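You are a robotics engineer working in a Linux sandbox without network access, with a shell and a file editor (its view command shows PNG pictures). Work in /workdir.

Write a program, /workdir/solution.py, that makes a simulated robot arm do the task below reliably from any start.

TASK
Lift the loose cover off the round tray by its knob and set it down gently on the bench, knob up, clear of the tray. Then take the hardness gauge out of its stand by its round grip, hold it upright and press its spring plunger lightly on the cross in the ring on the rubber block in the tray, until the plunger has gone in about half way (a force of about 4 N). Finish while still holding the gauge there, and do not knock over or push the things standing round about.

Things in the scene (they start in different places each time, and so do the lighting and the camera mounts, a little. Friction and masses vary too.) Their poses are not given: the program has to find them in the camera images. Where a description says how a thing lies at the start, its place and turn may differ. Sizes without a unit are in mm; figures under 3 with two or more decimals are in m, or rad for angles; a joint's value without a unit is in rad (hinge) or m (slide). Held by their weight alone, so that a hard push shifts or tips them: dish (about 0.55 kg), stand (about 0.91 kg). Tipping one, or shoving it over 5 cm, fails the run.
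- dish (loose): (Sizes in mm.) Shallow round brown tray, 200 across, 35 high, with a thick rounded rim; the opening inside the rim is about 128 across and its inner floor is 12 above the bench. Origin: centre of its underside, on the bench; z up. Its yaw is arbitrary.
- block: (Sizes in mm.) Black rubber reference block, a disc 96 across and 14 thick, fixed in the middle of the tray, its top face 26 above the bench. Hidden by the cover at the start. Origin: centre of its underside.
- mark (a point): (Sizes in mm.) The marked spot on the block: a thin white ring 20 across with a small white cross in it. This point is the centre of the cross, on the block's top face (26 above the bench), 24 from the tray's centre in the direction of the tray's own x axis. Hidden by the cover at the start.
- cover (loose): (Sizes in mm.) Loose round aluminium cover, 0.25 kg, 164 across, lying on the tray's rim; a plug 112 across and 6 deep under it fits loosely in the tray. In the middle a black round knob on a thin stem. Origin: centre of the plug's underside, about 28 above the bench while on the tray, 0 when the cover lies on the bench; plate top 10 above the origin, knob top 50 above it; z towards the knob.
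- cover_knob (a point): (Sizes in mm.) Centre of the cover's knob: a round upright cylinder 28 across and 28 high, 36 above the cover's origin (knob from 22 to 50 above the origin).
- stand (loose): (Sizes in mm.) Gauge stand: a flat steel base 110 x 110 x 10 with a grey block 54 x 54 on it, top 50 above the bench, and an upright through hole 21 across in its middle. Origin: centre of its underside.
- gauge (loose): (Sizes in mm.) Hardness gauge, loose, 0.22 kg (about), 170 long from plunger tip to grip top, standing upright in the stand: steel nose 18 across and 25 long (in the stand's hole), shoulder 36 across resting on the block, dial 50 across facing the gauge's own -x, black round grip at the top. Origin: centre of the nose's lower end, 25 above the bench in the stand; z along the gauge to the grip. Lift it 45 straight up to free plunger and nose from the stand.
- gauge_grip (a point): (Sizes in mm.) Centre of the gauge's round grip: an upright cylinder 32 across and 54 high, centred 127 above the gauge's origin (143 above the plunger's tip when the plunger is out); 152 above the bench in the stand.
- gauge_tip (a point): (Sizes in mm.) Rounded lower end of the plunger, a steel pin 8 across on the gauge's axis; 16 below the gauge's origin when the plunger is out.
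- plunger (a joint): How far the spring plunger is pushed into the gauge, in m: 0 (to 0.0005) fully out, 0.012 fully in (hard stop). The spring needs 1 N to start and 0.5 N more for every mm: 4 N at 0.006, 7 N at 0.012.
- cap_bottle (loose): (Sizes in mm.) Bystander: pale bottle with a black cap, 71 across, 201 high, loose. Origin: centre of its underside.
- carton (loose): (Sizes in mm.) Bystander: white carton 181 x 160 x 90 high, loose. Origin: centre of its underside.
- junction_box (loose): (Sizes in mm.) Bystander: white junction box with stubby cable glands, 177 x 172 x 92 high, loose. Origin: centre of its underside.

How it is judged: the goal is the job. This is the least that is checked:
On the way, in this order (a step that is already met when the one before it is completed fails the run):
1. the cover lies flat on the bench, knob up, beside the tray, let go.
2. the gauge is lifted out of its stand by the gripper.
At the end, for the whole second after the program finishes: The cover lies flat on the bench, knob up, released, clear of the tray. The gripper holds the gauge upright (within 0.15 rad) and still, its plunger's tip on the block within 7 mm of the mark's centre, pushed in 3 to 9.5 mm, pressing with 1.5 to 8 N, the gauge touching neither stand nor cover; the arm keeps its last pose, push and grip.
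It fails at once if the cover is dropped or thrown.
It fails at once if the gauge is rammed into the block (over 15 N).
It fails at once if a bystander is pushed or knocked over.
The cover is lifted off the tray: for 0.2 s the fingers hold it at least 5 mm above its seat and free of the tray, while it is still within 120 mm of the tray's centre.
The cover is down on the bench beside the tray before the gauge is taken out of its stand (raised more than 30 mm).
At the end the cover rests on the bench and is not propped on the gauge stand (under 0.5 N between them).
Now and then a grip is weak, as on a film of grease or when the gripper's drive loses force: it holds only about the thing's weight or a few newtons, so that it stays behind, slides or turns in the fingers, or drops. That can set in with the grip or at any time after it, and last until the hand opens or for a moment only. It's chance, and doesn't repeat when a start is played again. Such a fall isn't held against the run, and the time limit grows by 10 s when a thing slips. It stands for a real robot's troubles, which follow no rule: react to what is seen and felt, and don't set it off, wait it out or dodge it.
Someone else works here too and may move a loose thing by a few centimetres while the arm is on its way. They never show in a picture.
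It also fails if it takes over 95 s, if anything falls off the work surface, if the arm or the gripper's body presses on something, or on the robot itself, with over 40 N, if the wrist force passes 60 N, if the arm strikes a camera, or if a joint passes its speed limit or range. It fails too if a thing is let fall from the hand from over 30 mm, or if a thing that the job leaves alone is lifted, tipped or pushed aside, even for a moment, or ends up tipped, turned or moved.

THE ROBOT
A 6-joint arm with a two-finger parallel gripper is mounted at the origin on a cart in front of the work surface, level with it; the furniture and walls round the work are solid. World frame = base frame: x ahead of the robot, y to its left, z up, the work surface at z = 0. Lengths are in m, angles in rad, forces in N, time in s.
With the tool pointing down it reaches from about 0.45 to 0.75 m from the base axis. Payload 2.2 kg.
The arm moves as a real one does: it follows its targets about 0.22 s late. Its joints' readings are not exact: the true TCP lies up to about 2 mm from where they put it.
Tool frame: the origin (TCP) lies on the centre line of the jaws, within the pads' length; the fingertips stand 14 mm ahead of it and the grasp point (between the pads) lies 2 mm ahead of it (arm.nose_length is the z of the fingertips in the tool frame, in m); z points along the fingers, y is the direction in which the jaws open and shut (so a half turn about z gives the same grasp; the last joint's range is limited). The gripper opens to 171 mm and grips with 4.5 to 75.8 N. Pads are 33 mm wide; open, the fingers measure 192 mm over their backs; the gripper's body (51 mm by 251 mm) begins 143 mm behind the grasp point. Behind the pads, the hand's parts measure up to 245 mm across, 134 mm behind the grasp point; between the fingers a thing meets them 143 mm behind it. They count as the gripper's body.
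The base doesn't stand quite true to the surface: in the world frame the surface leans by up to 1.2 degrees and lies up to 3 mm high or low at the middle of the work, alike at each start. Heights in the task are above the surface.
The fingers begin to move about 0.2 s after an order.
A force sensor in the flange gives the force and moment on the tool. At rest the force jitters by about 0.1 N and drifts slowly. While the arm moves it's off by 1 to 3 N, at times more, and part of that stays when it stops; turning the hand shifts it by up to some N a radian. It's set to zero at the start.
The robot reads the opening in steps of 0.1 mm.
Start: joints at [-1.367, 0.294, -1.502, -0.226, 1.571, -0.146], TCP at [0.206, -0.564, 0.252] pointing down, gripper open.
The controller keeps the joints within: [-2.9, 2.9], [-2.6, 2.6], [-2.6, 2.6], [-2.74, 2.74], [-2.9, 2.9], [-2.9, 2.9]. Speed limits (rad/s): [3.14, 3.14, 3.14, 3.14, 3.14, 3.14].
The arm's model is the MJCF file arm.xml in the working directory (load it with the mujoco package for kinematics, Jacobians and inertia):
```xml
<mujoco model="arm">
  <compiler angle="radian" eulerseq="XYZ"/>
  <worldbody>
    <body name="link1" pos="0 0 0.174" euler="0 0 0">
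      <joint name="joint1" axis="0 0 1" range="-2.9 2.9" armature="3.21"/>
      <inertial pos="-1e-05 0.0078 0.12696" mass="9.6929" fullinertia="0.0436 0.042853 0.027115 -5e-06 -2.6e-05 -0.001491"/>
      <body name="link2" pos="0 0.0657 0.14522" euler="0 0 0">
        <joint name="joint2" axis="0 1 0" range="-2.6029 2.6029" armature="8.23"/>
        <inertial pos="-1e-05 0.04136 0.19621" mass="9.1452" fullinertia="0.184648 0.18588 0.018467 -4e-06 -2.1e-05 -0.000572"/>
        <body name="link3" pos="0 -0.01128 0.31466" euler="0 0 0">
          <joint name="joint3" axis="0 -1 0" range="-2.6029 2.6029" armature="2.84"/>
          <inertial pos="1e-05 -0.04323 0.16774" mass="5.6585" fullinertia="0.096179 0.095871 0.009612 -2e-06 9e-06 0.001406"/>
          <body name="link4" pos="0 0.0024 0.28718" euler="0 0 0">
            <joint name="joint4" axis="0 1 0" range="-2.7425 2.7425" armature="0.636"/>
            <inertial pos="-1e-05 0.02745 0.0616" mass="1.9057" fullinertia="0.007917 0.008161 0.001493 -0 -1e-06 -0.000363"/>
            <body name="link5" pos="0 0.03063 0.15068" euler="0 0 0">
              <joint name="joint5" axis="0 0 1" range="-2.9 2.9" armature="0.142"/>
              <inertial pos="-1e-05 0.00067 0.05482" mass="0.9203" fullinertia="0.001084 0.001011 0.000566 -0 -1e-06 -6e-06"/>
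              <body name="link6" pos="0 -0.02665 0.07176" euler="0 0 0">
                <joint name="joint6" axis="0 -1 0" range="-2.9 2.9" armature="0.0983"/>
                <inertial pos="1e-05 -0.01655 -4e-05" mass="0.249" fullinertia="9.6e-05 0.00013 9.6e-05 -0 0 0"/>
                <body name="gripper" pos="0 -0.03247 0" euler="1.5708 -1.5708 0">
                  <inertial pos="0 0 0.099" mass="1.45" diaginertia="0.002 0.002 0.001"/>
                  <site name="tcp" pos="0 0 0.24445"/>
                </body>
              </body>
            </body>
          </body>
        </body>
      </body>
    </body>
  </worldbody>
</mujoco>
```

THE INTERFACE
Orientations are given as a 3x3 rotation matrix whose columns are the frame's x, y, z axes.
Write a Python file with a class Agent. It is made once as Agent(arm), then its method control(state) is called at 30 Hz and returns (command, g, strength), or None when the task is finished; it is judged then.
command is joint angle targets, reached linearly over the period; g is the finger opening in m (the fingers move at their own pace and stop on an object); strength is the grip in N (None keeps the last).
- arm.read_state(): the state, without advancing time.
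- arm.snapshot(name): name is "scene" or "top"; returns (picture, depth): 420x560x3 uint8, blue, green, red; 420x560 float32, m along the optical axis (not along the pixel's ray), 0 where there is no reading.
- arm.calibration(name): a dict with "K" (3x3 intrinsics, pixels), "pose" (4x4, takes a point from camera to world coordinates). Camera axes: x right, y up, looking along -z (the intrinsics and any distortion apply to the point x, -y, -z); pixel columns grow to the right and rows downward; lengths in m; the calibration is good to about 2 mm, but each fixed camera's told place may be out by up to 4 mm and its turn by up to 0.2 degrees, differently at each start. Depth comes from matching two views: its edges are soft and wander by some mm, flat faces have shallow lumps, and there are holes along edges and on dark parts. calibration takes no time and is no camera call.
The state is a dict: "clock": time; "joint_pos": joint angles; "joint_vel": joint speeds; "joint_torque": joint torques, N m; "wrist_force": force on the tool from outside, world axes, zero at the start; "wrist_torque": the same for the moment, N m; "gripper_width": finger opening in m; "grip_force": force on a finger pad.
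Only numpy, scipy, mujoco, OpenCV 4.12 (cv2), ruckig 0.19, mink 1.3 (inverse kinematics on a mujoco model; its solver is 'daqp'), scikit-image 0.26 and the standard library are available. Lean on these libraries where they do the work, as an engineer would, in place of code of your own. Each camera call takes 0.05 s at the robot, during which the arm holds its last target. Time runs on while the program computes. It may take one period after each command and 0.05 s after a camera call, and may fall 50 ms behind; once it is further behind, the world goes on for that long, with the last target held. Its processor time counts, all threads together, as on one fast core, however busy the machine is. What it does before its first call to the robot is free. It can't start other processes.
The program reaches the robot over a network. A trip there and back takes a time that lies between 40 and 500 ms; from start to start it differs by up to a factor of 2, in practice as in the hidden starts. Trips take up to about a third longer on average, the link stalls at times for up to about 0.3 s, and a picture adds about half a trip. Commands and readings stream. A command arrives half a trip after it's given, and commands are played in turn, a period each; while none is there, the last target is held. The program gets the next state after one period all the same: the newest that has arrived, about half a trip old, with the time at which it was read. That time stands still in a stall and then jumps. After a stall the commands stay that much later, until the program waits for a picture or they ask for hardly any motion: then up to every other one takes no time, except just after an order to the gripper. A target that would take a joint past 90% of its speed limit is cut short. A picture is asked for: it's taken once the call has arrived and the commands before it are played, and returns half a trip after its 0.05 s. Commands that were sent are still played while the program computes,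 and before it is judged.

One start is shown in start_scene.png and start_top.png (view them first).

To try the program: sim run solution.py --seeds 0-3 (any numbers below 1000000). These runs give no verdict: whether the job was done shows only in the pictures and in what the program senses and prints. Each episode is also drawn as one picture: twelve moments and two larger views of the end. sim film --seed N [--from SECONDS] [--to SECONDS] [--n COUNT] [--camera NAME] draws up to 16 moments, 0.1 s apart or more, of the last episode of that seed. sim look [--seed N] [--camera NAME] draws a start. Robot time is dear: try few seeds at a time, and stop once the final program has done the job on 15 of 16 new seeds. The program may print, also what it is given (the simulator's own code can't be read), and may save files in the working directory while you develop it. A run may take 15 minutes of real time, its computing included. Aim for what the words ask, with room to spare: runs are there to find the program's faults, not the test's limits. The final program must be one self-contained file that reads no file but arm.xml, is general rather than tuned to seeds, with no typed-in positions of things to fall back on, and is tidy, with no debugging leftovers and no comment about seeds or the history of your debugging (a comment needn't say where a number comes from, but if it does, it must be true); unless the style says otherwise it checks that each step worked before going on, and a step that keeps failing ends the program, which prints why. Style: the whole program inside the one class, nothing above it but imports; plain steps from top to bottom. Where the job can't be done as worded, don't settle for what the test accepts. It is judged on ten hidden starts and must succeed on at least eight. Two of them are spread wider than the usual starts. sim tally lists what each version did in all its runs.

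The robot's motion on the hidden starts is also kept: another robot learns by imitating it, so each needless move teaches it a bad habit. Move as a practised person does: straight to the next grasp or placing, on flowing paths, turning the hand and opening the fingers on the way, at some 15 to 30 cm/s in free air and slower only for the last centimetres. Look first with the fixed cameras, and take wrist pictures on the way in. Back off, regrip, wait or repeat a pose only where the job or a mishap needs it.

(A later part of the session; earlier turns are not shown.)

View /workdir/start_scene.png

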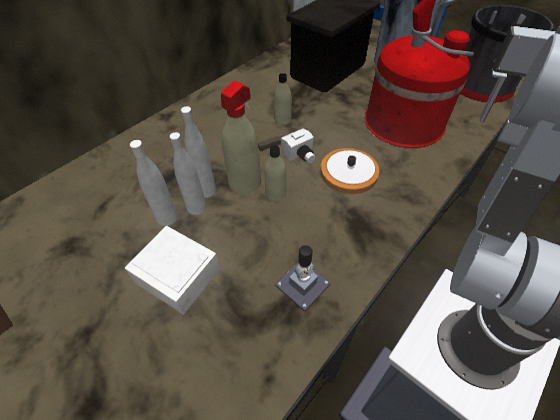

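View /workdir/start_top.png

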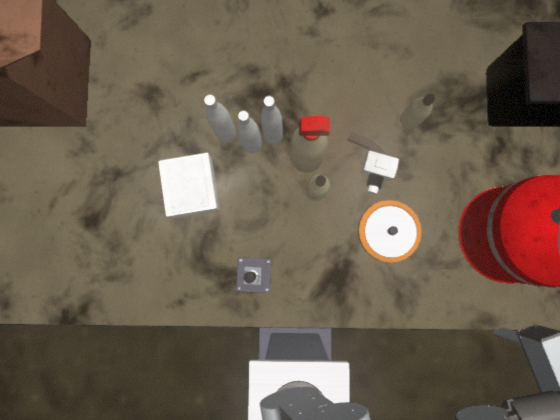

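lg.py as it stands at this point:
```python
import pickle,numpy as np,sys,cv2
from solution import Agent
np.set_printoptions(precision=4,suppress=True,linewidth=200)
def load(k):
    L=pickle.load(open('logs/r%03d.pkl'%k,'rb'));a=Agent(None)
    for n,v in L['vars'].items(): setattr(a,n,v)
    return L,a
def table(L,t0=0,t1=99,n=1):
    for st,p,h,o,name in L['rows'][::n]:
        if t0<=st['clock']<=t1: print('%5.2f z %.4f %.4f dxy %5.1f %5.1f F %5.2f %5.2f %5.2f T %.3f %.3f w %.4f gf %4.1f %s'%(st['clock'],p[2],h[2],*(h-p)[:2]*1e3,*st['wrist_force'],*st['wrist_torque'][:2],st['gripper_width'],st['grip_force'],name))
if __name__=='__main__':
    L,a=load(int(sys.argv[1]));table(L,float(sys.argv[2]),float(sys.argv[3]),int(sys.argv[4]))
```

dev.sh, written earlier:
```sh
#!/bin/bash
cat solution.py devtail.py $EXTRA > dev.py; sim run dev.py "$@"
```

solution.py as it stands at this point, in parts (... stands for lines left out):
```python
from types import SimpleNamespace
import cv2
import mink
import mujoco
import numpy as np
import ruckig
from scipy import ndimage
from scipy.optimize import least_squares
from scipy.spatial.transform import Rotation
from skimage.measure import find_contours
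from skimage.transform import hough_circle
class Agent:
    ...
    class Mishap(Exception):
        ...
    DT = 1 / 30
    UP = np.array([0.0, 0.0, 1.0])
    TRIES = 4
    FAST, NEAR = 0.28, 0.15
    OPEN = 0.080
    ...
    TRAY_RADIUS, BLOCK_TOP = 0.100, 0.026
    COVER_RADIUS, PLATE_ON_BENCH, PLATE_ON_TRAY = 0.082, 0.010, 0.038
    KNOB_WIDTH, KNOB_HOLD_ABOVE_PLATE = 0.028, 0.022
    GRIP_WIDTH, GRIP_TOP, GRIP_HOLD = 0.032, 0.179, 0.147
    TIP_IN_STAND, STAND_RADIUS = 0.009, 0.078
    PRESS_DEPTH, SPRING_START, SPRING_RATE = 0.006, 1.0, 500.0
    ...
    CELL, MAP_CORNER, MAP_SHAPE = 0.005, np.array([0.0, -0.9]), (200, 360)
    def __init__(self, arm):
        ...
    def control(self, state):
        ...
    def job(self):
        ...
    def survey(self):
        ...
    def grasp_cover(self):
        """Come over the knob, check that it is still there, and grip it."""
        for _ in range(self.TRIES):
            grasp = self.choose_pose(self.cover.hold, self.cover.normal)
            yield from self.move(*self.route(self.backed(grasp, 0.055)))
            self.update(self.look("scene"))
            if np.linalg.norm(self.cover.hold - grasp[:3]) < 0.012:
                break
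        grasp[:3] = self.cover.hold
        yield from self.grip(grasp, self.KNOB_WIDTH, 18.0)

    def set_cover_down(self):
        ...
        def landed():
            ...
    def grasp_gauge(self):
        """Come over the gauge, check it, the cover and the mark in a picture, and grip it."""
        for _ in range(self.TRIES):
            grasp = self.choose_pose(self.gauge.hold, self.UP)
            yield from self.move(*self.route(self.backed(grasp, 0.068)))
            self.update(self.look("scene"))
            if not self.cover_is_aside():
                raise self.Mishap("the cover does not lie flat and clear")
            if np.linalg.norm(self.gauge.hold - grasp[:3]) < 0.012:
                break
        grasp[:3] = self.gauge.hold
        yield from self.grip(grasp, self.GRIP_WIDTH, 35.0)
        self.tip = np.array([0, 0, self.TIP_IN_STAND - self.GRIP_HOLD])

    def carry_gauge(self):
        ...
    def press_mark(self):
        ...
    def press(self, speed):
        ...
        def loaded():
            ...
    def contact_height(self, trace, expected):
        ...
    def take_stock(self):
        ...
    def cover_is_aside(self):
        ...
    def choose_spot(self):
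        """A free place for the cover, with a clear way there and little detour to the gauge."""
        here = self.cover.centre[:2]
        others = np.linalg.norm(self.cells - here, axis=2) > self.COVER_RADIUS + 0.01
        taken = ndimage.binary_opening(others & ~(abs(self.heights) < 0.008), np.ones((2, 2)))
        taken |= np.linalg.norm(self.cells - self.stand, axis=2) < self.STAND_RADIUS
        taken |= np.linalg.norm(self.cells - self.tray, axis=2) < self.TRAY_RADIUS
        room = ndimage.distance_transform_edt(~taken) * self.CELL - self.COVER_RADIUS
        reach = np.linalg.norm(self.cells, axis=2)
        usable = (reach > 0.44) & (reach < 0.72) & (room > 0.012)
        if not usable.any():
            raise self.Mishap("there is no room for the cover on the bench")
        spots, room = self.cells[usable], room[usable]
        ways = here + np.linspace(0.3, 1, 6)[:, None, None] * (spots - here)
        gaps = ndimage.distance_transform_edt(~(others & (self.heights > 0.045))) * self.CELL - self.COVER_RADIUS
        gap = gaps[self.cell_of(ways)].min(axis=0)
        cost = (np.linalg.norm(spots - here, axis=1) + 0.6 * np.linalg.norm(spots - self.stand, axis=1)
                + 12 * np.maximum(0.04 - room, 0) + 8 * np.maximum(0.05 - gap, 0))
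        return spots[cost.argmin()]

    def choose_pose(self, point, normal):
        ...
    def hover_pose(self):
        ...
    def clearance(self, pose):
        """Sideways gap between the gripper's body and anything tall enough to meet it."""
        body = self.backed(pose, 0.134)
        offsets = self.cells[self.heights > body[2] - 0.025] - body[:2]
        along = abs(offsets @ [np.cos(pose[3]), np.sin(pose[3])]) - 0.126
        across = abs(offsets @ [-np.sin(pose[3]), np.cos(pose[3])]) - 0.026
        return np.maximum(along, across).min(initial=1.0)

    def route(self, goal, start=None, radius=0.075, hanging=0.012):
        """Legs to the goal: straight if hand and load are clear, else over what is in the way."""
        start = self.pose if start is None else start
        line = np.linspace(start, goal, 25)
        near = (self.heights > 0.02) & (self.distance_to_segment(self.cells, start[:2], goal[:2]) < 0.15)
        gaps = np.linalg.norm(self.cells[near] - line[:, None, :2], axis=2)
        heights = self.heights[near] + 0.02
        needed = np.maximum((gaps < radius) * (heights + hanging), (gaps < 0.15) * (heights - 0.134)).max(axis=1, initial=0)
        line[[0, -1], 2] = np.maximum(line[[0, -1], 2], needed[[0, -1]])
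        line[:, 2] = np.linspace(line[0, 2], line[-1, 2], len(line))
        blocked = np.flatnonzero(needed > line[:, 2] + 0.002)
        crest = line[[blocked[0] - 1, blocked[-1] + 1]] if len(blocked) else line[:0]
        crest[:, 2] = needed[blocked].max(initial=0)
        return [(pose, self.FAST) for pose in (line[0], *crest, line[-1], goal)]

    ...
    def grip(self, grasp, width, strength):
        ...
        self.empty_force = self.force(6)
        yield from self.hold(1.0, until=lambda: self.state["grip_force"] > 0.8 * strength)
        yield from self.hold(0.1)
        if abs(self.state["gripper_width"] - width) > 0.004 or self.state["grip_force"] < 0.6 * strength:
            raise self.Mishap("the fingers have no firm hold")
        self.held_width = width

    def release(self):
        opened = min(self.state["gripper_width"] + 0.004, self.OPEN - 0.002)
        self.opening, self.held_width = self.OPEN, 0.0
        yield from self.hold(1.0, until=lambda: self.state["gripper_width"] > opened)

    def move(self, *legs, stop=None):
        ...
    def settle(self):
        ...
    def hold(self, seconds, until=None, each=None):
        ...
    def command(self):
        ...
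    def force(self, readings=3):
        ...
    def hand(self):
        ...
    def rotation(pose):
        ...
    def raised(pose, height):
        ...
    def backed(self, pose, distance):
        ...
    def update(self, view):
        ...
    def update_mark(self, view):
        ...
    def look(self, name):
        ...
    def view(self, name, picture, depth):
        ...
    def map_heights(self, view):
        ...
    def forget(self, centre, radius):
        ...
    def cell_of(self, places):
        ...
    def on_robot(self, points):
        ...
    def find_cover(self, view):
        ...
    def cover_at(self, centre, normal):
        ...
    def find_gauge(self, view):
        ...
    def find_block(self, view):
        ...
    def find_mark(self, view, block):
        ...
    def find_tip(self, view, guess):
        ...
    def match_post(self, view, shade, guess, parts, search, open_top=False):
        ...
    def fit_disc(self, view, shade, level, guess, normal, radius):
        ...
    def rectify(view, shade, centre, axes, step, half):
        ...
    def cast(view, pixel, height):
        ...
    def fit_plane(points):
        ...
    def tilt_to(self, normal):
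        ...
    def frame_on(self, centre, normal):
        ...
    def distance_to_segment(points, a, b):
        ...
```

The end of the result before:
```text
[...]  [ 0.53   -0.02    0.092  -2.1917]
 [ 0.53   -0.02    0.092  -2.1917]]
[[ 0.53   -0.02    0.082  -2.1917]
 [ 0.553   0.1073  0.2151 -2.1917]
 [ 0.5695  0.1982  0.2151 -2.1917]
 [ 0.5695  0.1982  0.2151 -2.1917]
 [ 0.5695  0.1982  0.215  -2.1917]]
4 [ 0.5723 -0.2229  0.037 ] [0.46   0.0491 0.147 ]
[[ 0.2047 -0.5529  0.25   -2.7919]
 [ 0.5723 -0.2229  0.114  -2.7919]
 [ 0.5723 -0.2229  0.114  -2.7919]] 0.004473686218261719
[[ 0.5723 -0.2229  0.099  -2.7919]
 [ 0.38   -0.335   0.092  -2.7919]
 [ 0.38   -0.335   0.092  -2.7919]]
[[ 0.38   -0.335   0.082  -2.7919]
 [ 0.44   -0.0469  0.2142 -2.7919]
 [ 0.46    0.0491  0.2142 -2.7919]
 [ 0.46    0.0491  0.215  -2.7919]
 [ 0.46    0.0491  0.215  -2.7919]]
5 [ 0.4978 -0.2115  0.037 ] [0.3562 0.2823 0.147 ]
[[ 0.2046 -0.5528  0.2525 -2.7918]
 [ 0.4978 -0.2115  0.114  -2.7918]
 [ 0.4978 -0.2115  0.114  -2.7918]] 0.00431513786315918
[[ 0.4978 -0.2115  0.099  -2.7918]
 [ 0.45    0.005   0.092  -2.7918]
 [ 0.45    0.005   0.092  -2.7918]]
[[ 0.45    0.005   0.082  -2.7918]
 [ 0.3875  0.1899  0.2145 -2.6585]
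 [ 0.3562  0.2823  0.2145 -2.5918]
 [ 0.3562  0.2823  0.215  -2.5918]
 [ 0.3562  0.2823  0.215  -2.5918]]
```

```bash
cd /workdir; python - <<'E'
s=open('solution.py').read()
s=s.replace("radius=0.075, hanging","radius=0.095, hanging").replace("(reach > 0.44)","(reach > 0.45)")
s=s.replace('''        line[[0, -1], 2] = np''','''        # Near the base the elbow folds too far unless the hand stays high.
        needed = np.maximum(needed, np.sqrt(np.maximum(0.21 ** 2 - (np.hypot(*line.T[:2]) - 0.235) ** 2, 0)))
        line[[0, -1], 2] = np''')
s=s.replace('''        yield from self.grip(grasp, self.KNOB_WIDTH, 18.0)
''','''        yield from self.reach_and_close(grasp, 18.0)
        yield from self.check_hold(self.KNOB_WIDTH)
''').replace('''        yield from self.grip(grasp, self.GRIP_WIDTH, 35.0)
''','''        yield from self.reach_and_close(grasp, 35.0)
        if self.mark is None:
            self.update_mark(self.look("top"))
        yield from self.check_hold(self.GRIP_WIDTH)
''')
a=s.index('    def grip(');b=s.index('    def release')
s=s[:a]+'''    def reach_and_close(self, grasp, strength):
        """Cover the last centimetres to the grasp and set the fingers closing."""
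        before = self.force(6)
        if not (yield from self.move((grasp, self.NEAR), stop=lambda: self.force() > before + 10)):
            self.pose = self.raised(self.hand(), 0.005)
            raise self.Mishap("the fingers ran into something")
        self.opening, self.strength = 0.0, strength
        yield self.command()

    def check_hold(self, width):
        """Wait for the fingers to shut, and check that they press on a thing of this width."""
        yield from self.hold(1.0, until=lambda: self.state["gripper_width"] < width + 0.012)
        self.empty_force = self.force(6)
        yield from self.hold(0.6, until=lambda: self.state["grip_force"] > 0.8 * self.strength)
        yield from self.hold(0.07)
        if abs(self.state["gripper_width"] - width) > 0.004 or self.state["grip_force"] < 0.6 * self.strength:
            raise self.Mishap("the fingers have no firm hold")
        self.held_width = width

'''+s[b:]
open('solution.py','w').write(s)
E
cat >> devtail.py <<'E'
    def press(s,*a):
        print('t %.1f press mark'%s.state['clock'],s.mark.round(4),'tip',s.tip.round(4),a)
        yield from super().press(*a)
        print('t %.1f pressed tip'%s.state['clock'],s.tip.round(4),'hand',s.hand()[:3].round(4))
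    def update(s,v):
        c,g=s.cover.centre,s.gauge.hold
        super().update(v)
        print('t %.1f update cover'%s.state['clock'],((s.cover.centre-c)*1e3).round(1),'gauge',((s.gauge.hold-g)*1e3).round(1),'mark',s.mark)
E
./dev.sh --seeds 0-3
```

```text
seed 0: ran (20.53 s, 0.31 s of it while the program computed)
  peaks (forces smoothed over 0.04 s; joint_speed as a share of its limit): {'wrist_N': 9.88, 'joint_speed': 0.23}
  printed:
    t 3.5 update cover [ 0.1 -0.   0.3] gauge [0. 0. 0.] mark None
    t 11.5 update cover [2.3 1.8 0.2] gauge [-0.1 -0.5  0. ] mark [0.46222895 0.10502204]
    t 15.9 press mark [0.4622 0.105 ] tip [ 0.     0.004 -0.138] (0.03,)
    t 19.0 pressed tip [ 0.     0.004 -0.138] hand [0.4625 0.101  0.1584]
    log logs/r002.pkl
seed 1: ran (19.92 s, 0.27 s of it while the program computed)
  peaks (forces smoothed over 0.04 s; joint_speed as a share of its limit): {'wrist_N': 19.09, 'joint_speed': 0.34}
  printed:
    t 3.9 update cover [-0.1  0.2 -0.1] gauge [0. 0. 0.] mark None
    t 10.8 update cover [ 4.7  0.6 -0.3] gauge [ 0.8 -2.7  0. ] mark [0.48874429 0.16462273]
    t 15.4 press mark [0.4888 0.1646] tip [-0.001  0.007 -0.138] (0.03,)
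    t 18.4 pressed tip [-0.001   0.007  -0.1435] hand [0.4898 0.1578 0.1629]
    log logs/r004.pkl
seed 2: ran (22.84 s, 0.31 s of it while the program computed)
  peaks (forces smoothed over 0.04 s; joint_speed as a share of its limit): {'wrist_N': 4.5, 'joint_speed': 0.22}
  printed:
    t 4.1 update cover [-0.1  0.1  0. ] gauge [0. 0. 0.] mark None
    t 12.6 update cover [2.8 2.  0.2] gauge [0.7 0.3 0. ] mark [0.5158056  0.17948909]
    t 17.3 press mark [0.5158 0.1795] tip [ 0.     0.004 -0.138] (0.03,)
    t 21.3 pressed tip [ 0.      0.004  -0.1365] hand [0.516  0.1755 0.1563]
    log logs/r005.pkl
seed 3: ran (21.27 s, 0.3 s of it while the program computed)
  peaks (forces smoothed over 0.04 s; joint_speed as a share of its limit): {'wrist_N': 16.77, 'joint_speed': 0.3}
  printed:
    t 3.9 update cover [-0.1 -0.  -0.3] gauge [0. 0. 0.] mark None
    t 11.4 update cover [ 2.6 -0.7  0.4] gauge [0.3 0.1 0. ] mark [0.52030952 0.2080836 ]
    t 16.6 press mark [0.5203 0.2081] tip [-0.001  0.003 -0.138] (0.03,)
    t 19.7 pressed tip [-0.001   0.003  -0.1392] hand [0.5216 0.2052 0.1584]
    log logs/r003.pkl
seed 0 drawn, picture: /workdir/pics/film_12_0.png
seed 1 drawn, picture: /workdir/pics/film_12_1.png
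seed 2 drawn, picture: /workdir/pics/film_12_2.png
seed 3 drawn, picture: /workdir/pics/film_12_3.png
4 run
```

```bash
cd /workdir; cat > plot.py <<'E'
from lg import *
def plot(ks,out='m1.png'):
  W=1900;ims=[]
  for k in ks:
    L,a=load(k);R=L['rows'];im=np.full((420,W,3),255,'u1')
    t=np.array([r[0]['clock'] for r in R]);T=max(t[-1],20);x=t/T*(W-1)
    def ln(y,c): cv2.polylines(im,[np.c_[x,y].astype('i4')],False,c,1,cv2.LINE_AA)
    for f in range(-5,16,5): cv2.line(im,(0,300-f*14),(W,300-f*14),(220,220,220))
    for s in range(int(T)+1): cv2.putText(im,str(s),(int(s/T*W),415),0,.4,(0,0,0))
    ln(300-14*np.array([r[0]['wrist_force'][2] for r in R]),(0,0,255))
    ln(400-1500*np.array([r[2][2] for r in R]),(255,0,0));ln(400-1500*np.array([r[1][2] for r in R]),(255,180,180))
    ln(400-1000*np.array([r[0]['gripper_width'] for r in R]),(0,160,0))
    ln(400-3*np.array([r[0]['grip_force'] for r in R]),(0,200,200))
    P=np.array([r[1][:3] for r in R]);ln(400-np.r_[0,np.linalg.norm(np.diff(P,axis=0),axis=1)]*30*500,(0,0,0))
    cv2.putText(im,str(k),(5,20),0,.7,(0,0,0));ims.append(im)
  cv2.imwrite(out,np.vstack(ims))
def ends(ks,out='m0.png'):
  rows=[]
  for k in ks:
    L,a=load(k);row=[]
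    for n,(im,dep),st,i in L['pics'][-2:]:
      v=a.view(n,im,dep);a.state=st;p=np.r_[a.mark if a.mark is not None else a.tray,.026]
      u=np.linalg.solve(v.to_ray,p-v.eye);u=u[:2]/u[2];ui=u.astype(int)
      c=cv2.resize(im[ui[1]-36:ui[1]+14,ui[0]-20:ui[0]+20],None,fx=6,fy=6,interpolation=cv2.INTER_CUBIC)
      cv2.drawMarker(c,tuple(((u-ui+[20.5,36.5])*6).astype(int)),(0,0,255),0,9);cv2.putText(c,str(k),(5,20),0,.7,(0,255,0));row.append(c)
    rows.append(np.hstack(row))
  while len(rows)%4: rows.append(rows[0]*0)
  cv2.imwrite(out,np.vstack([np.hstack(rows[i:i+4]) for i in range(0,len(rows),4)]))
if __name__=='__main__':
  ks=list(map(int,sys.argv[1:]));plot(ks[:5]);ends(ks)
E
python plot.py 2 4 5 3
```

View /workdir/m1.png

View /workdir/m0.png

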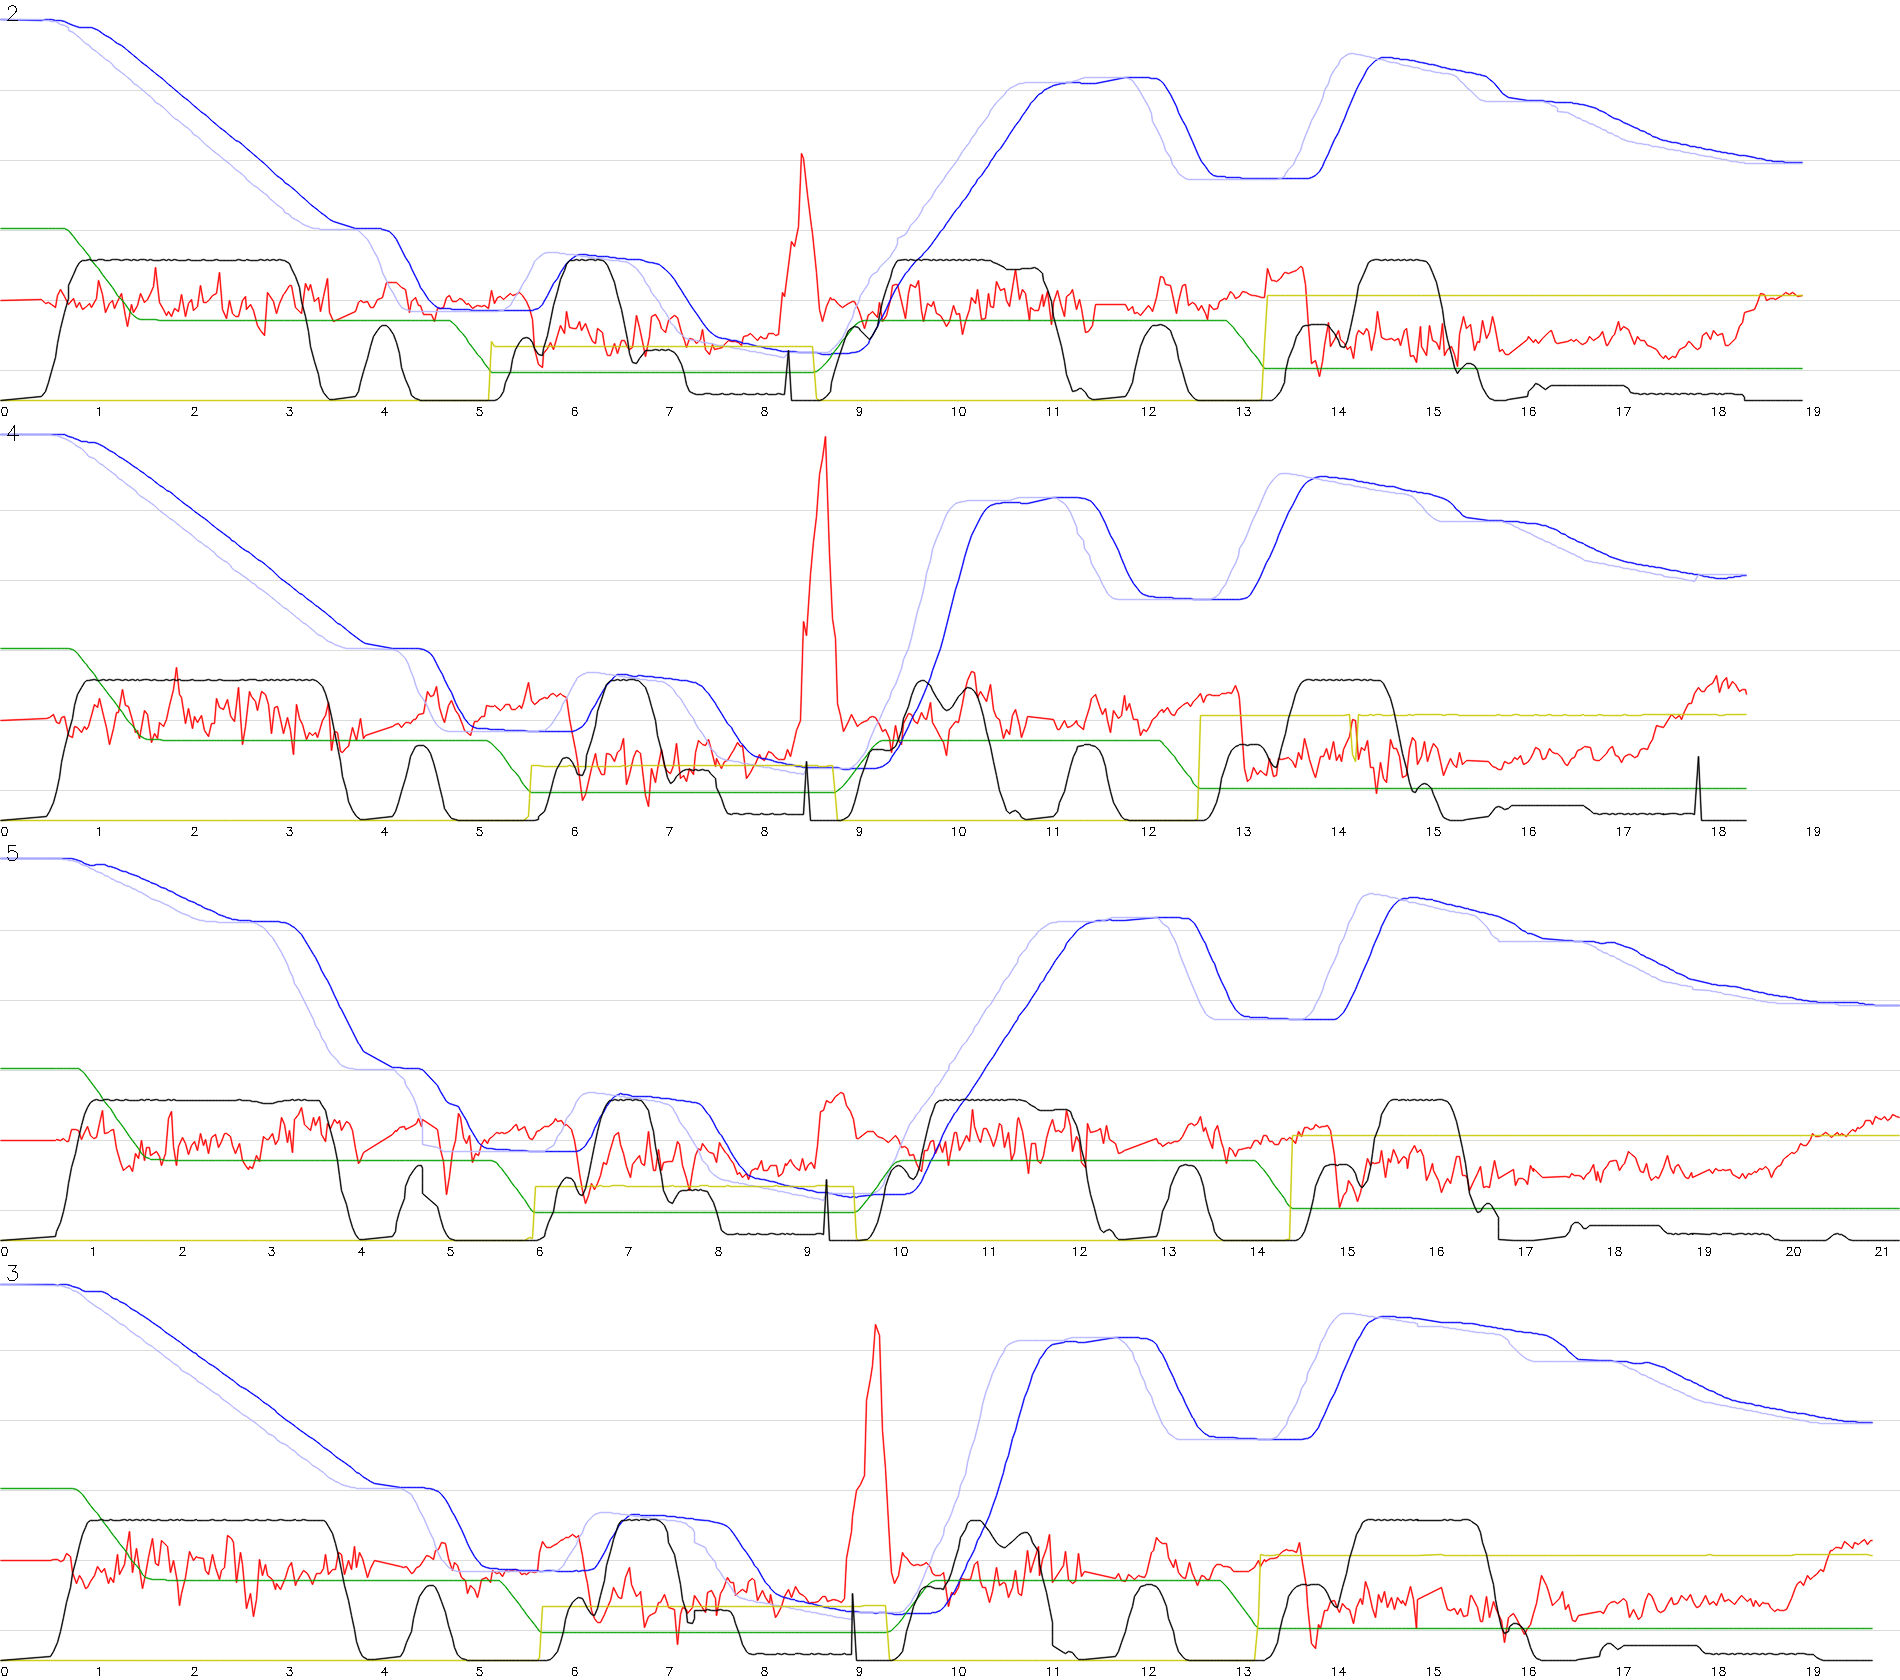

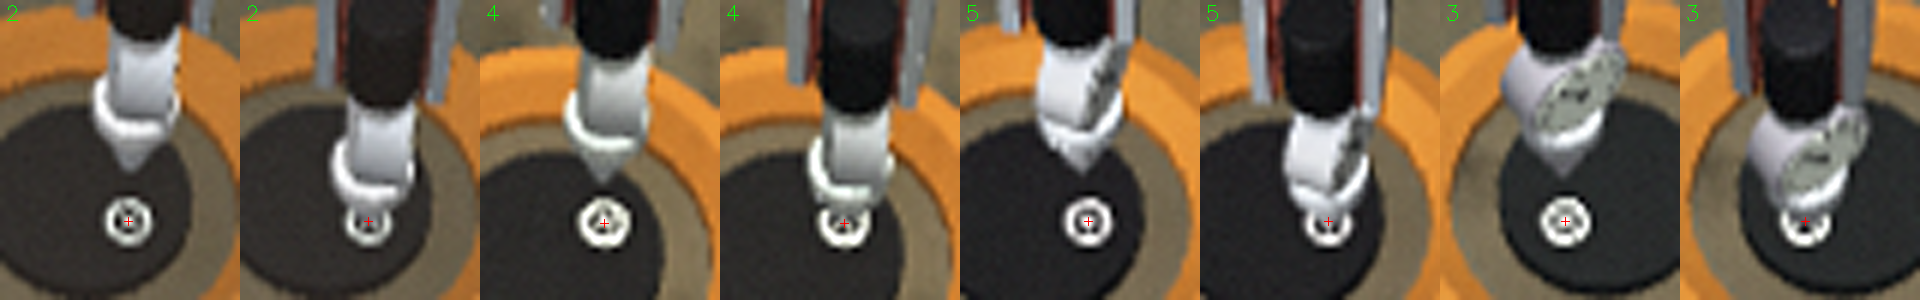

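```bash
cd /workdir; python lg.py 4 13.95 14.4 1 | cut -c1-110; for k in 2 3 4 5; do python - <<E
from lg import *
L,a=load($k)
R=[r for r in L['rows'] if 'set_cover' in r[4]]
for r in R[-45:]:
    if r[0]['wrist_force'][2]>a.empty_force-.5 and r[2][2]<.04: print($k,'contact z',r[2][2]);break
E
done
cat > drop.py <<'E'
_B2=Agent
class Agent(_B2):
    def carry_gauge(s):
        g=super().carry_gauge()
        n=int(np.random.default_rng(int(s.stand[0]*1e5)).integers(28,55))
        for i,c in enumerate(g):
            if i==n: s.opening=0.045
            yield c
    def take_stock(s):
        yield from s.release()
        yield from s.move(*s.route(s.start))
        s.look('top');s.look('scene')
        raise s.Mishap('test end')
E
EXTRA=drop.py ./dev.sh --seeds 4-6
```

```text
13.97 z 0.2262 0.2288 dxy   0.6 -89.6 F  1.24  0.81 -2.01 T -0.097 -0.004 w 0.0314 gf 34.9 carry_gauge/move
14.00 z 0.2258 0.2287 dxy   0.6 -92.8 F  1.03 -0.47 -2.80 T -0.079 -0.006 w 0.0314 gf 34.9 carry_gauge/move
14.04 z 0.2254 0.2283 dxy   0.4 -91.4 F  1.67 -0.66 -1.52 T -0.062 0.001 w 0.0314 gf 34.9 carry_gauge/move
14.07 z 0.2250 0.2280 dxy   0.3 -91.9 F  1.56  0.66 -2.92 T -0.040 0.005 w 0.0314 gf 34.9 carry_gauge/move
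14.11 z 0.2246 0.2276 dxy   0.2 -92.3 F  1.82 -0.14 -2.45 T -0.029 -0.002 w 0.0314 gf 34.9 carry_gauge/move
14.13 z 0.2242 0.2275 dxy   0.3 -94.8 F  1.57  0.42 -2.96 T -0.028 -0.003 w 0.0314 gf 34.9 carry_gauge/move
14.15 z 0.2238 0.2274 dxy   0.4 -99.7 F  2.92  0.57 -2.09 T -0.034 0.003 w 0.0314 gf 34.9 carry_gauge/move
14.21 z 0.2234 0.2269 dxy   0.4 -93.1 F  0.94  0.01 -1.17 T -0.089 0.083 w 0.0314 gf 35.0 carry_gauge/move
14.24 z 0.2230 0.2267 dxy   0.6 -93.2 F  1.15  0.66  0.01 T 0.082 -0.077 w 0.0315 gf 21.8 carry_gauge/move
14.28 z 0.2226 0.2265 dxy   0.7 -93.3 F  0.29  0.36 -0.04 T -0.025 0.014 w 0.0316 gf 19.5 carry_gauge/move
14.31 z 0.2222 0.2260 dxy   0.5 -93.4 F  1.18  0.30 -2.81 T -0.024 -0.003 w 0.0314 gf 35.0 carry_gauge/move
14.34 z 0.2218 0.2254 dxy   0.4 -93.5 F -0.01  0.48 -1.98 T -0.012 0.010 w 0.0314 gf 35.0 carry_gauge/move
14.37 z 0.2215 0.2251 dxy   0.4 -95.8 F  0.07  0.95 -2.19 T -0.006 0.028 w 0.0314 gf 35.0 carry_gauge/move
14.40 z 0.2211 0.2248 dxy   0.4 -95.9 F  1.01  1.63 -1.48 T -0.015 0.004 w 0.0314 gf 35.0 carry_gauge/move
2 contact z 0.03266536298345118
3 contact z 0.0324630825565894
4 contact z 0.03526010711937974
5 contact z 0.031938264788118544
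seed 4: ran (21.32 s, 0.2 s of it while the program computed)
  peaks (forces smoothed over 0.04 s; joint_speed as a share of its limit): {'wrist_N': 18.63, 'joint_speed': 0.35}
  printed:
    t 3.0 update cover [-0.1  0.3  1.2] gauge [-0.5 -2.6  0. ] mark None
    t 11.3 update cover [0. 0. 0.] gauge [ 0.8 -0.8  0. ] mark None
    The plunger is not on the mark; aiming again.
    The plunger is not on the mark; aiming again.
    The plunger is not on the mark; aiming again.
    The plunger is not on the mark; aiming again.
    Mishap: the plunger could not be brought onto the mark
    Stopped: test end
    log logs/r007.pkl
seed 5: ran (20.91 s, 0.42 s of it while the program computed)
  peaks (forces smoothed over 0.04 s; joint_speed as a share of its limit): {'wrist_N': 13.48, 'joint_speed': 0.25}
  printed:
    t 2.8 update cover [-0.6  1.1 -0.1] gauge [-1.9 -2.5  0. ] mark None
    t 10.2 update cover [2.4 0.7 0.4] gauge [ 0.1 -0.5  0. ] mark None
    The plunger is not on the mark; aiming again.
    The plunger is not on the mark; aiming again.
    The plunger is not on the mark; aiming again.
    The plunger is not on the mark; aiming again.
    Mishap: the plunger could not be brought onto the mark
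    Stopped: test end
    log logs/r006.pkl
seed 6: ran (24.26 s, 0.27 s of it while the program computed)
  peaks (forces smoothed over 0.04 s; joint_speed as a share of its limit): {'wrist_N': 9.96, 'joint_speed': 0.37}
  printed:
    t 2.7 update cover [-0.3  0.5  0.3] gauge [ 1.9 -1.1  0. ] mark None
    t 12.4 update cover [ 5.1 -1.   0.1] gauge [ 0.1 -0.6  0. ] mark [ 0.56380191 -0.24298136]
    The plunger is not on the mark; aiming again.
    The plunger is not on the mark; aiming again.
    The plunger is not on the mark; aiming again.
    The plunger is not on the mark; aiming again.
    Mishap: the plunger could not be brought onto the mark
    Stopped: test end
    log logs/r008.pkl
seed 4 drawn, picture: /workdir/pics/film_15_4.png
seed 5 drawn, picture: /workdir/pics/film_15_5.png
seed 6 drawn, picture: /workdir/pics/film_15_6.png
3 run
```

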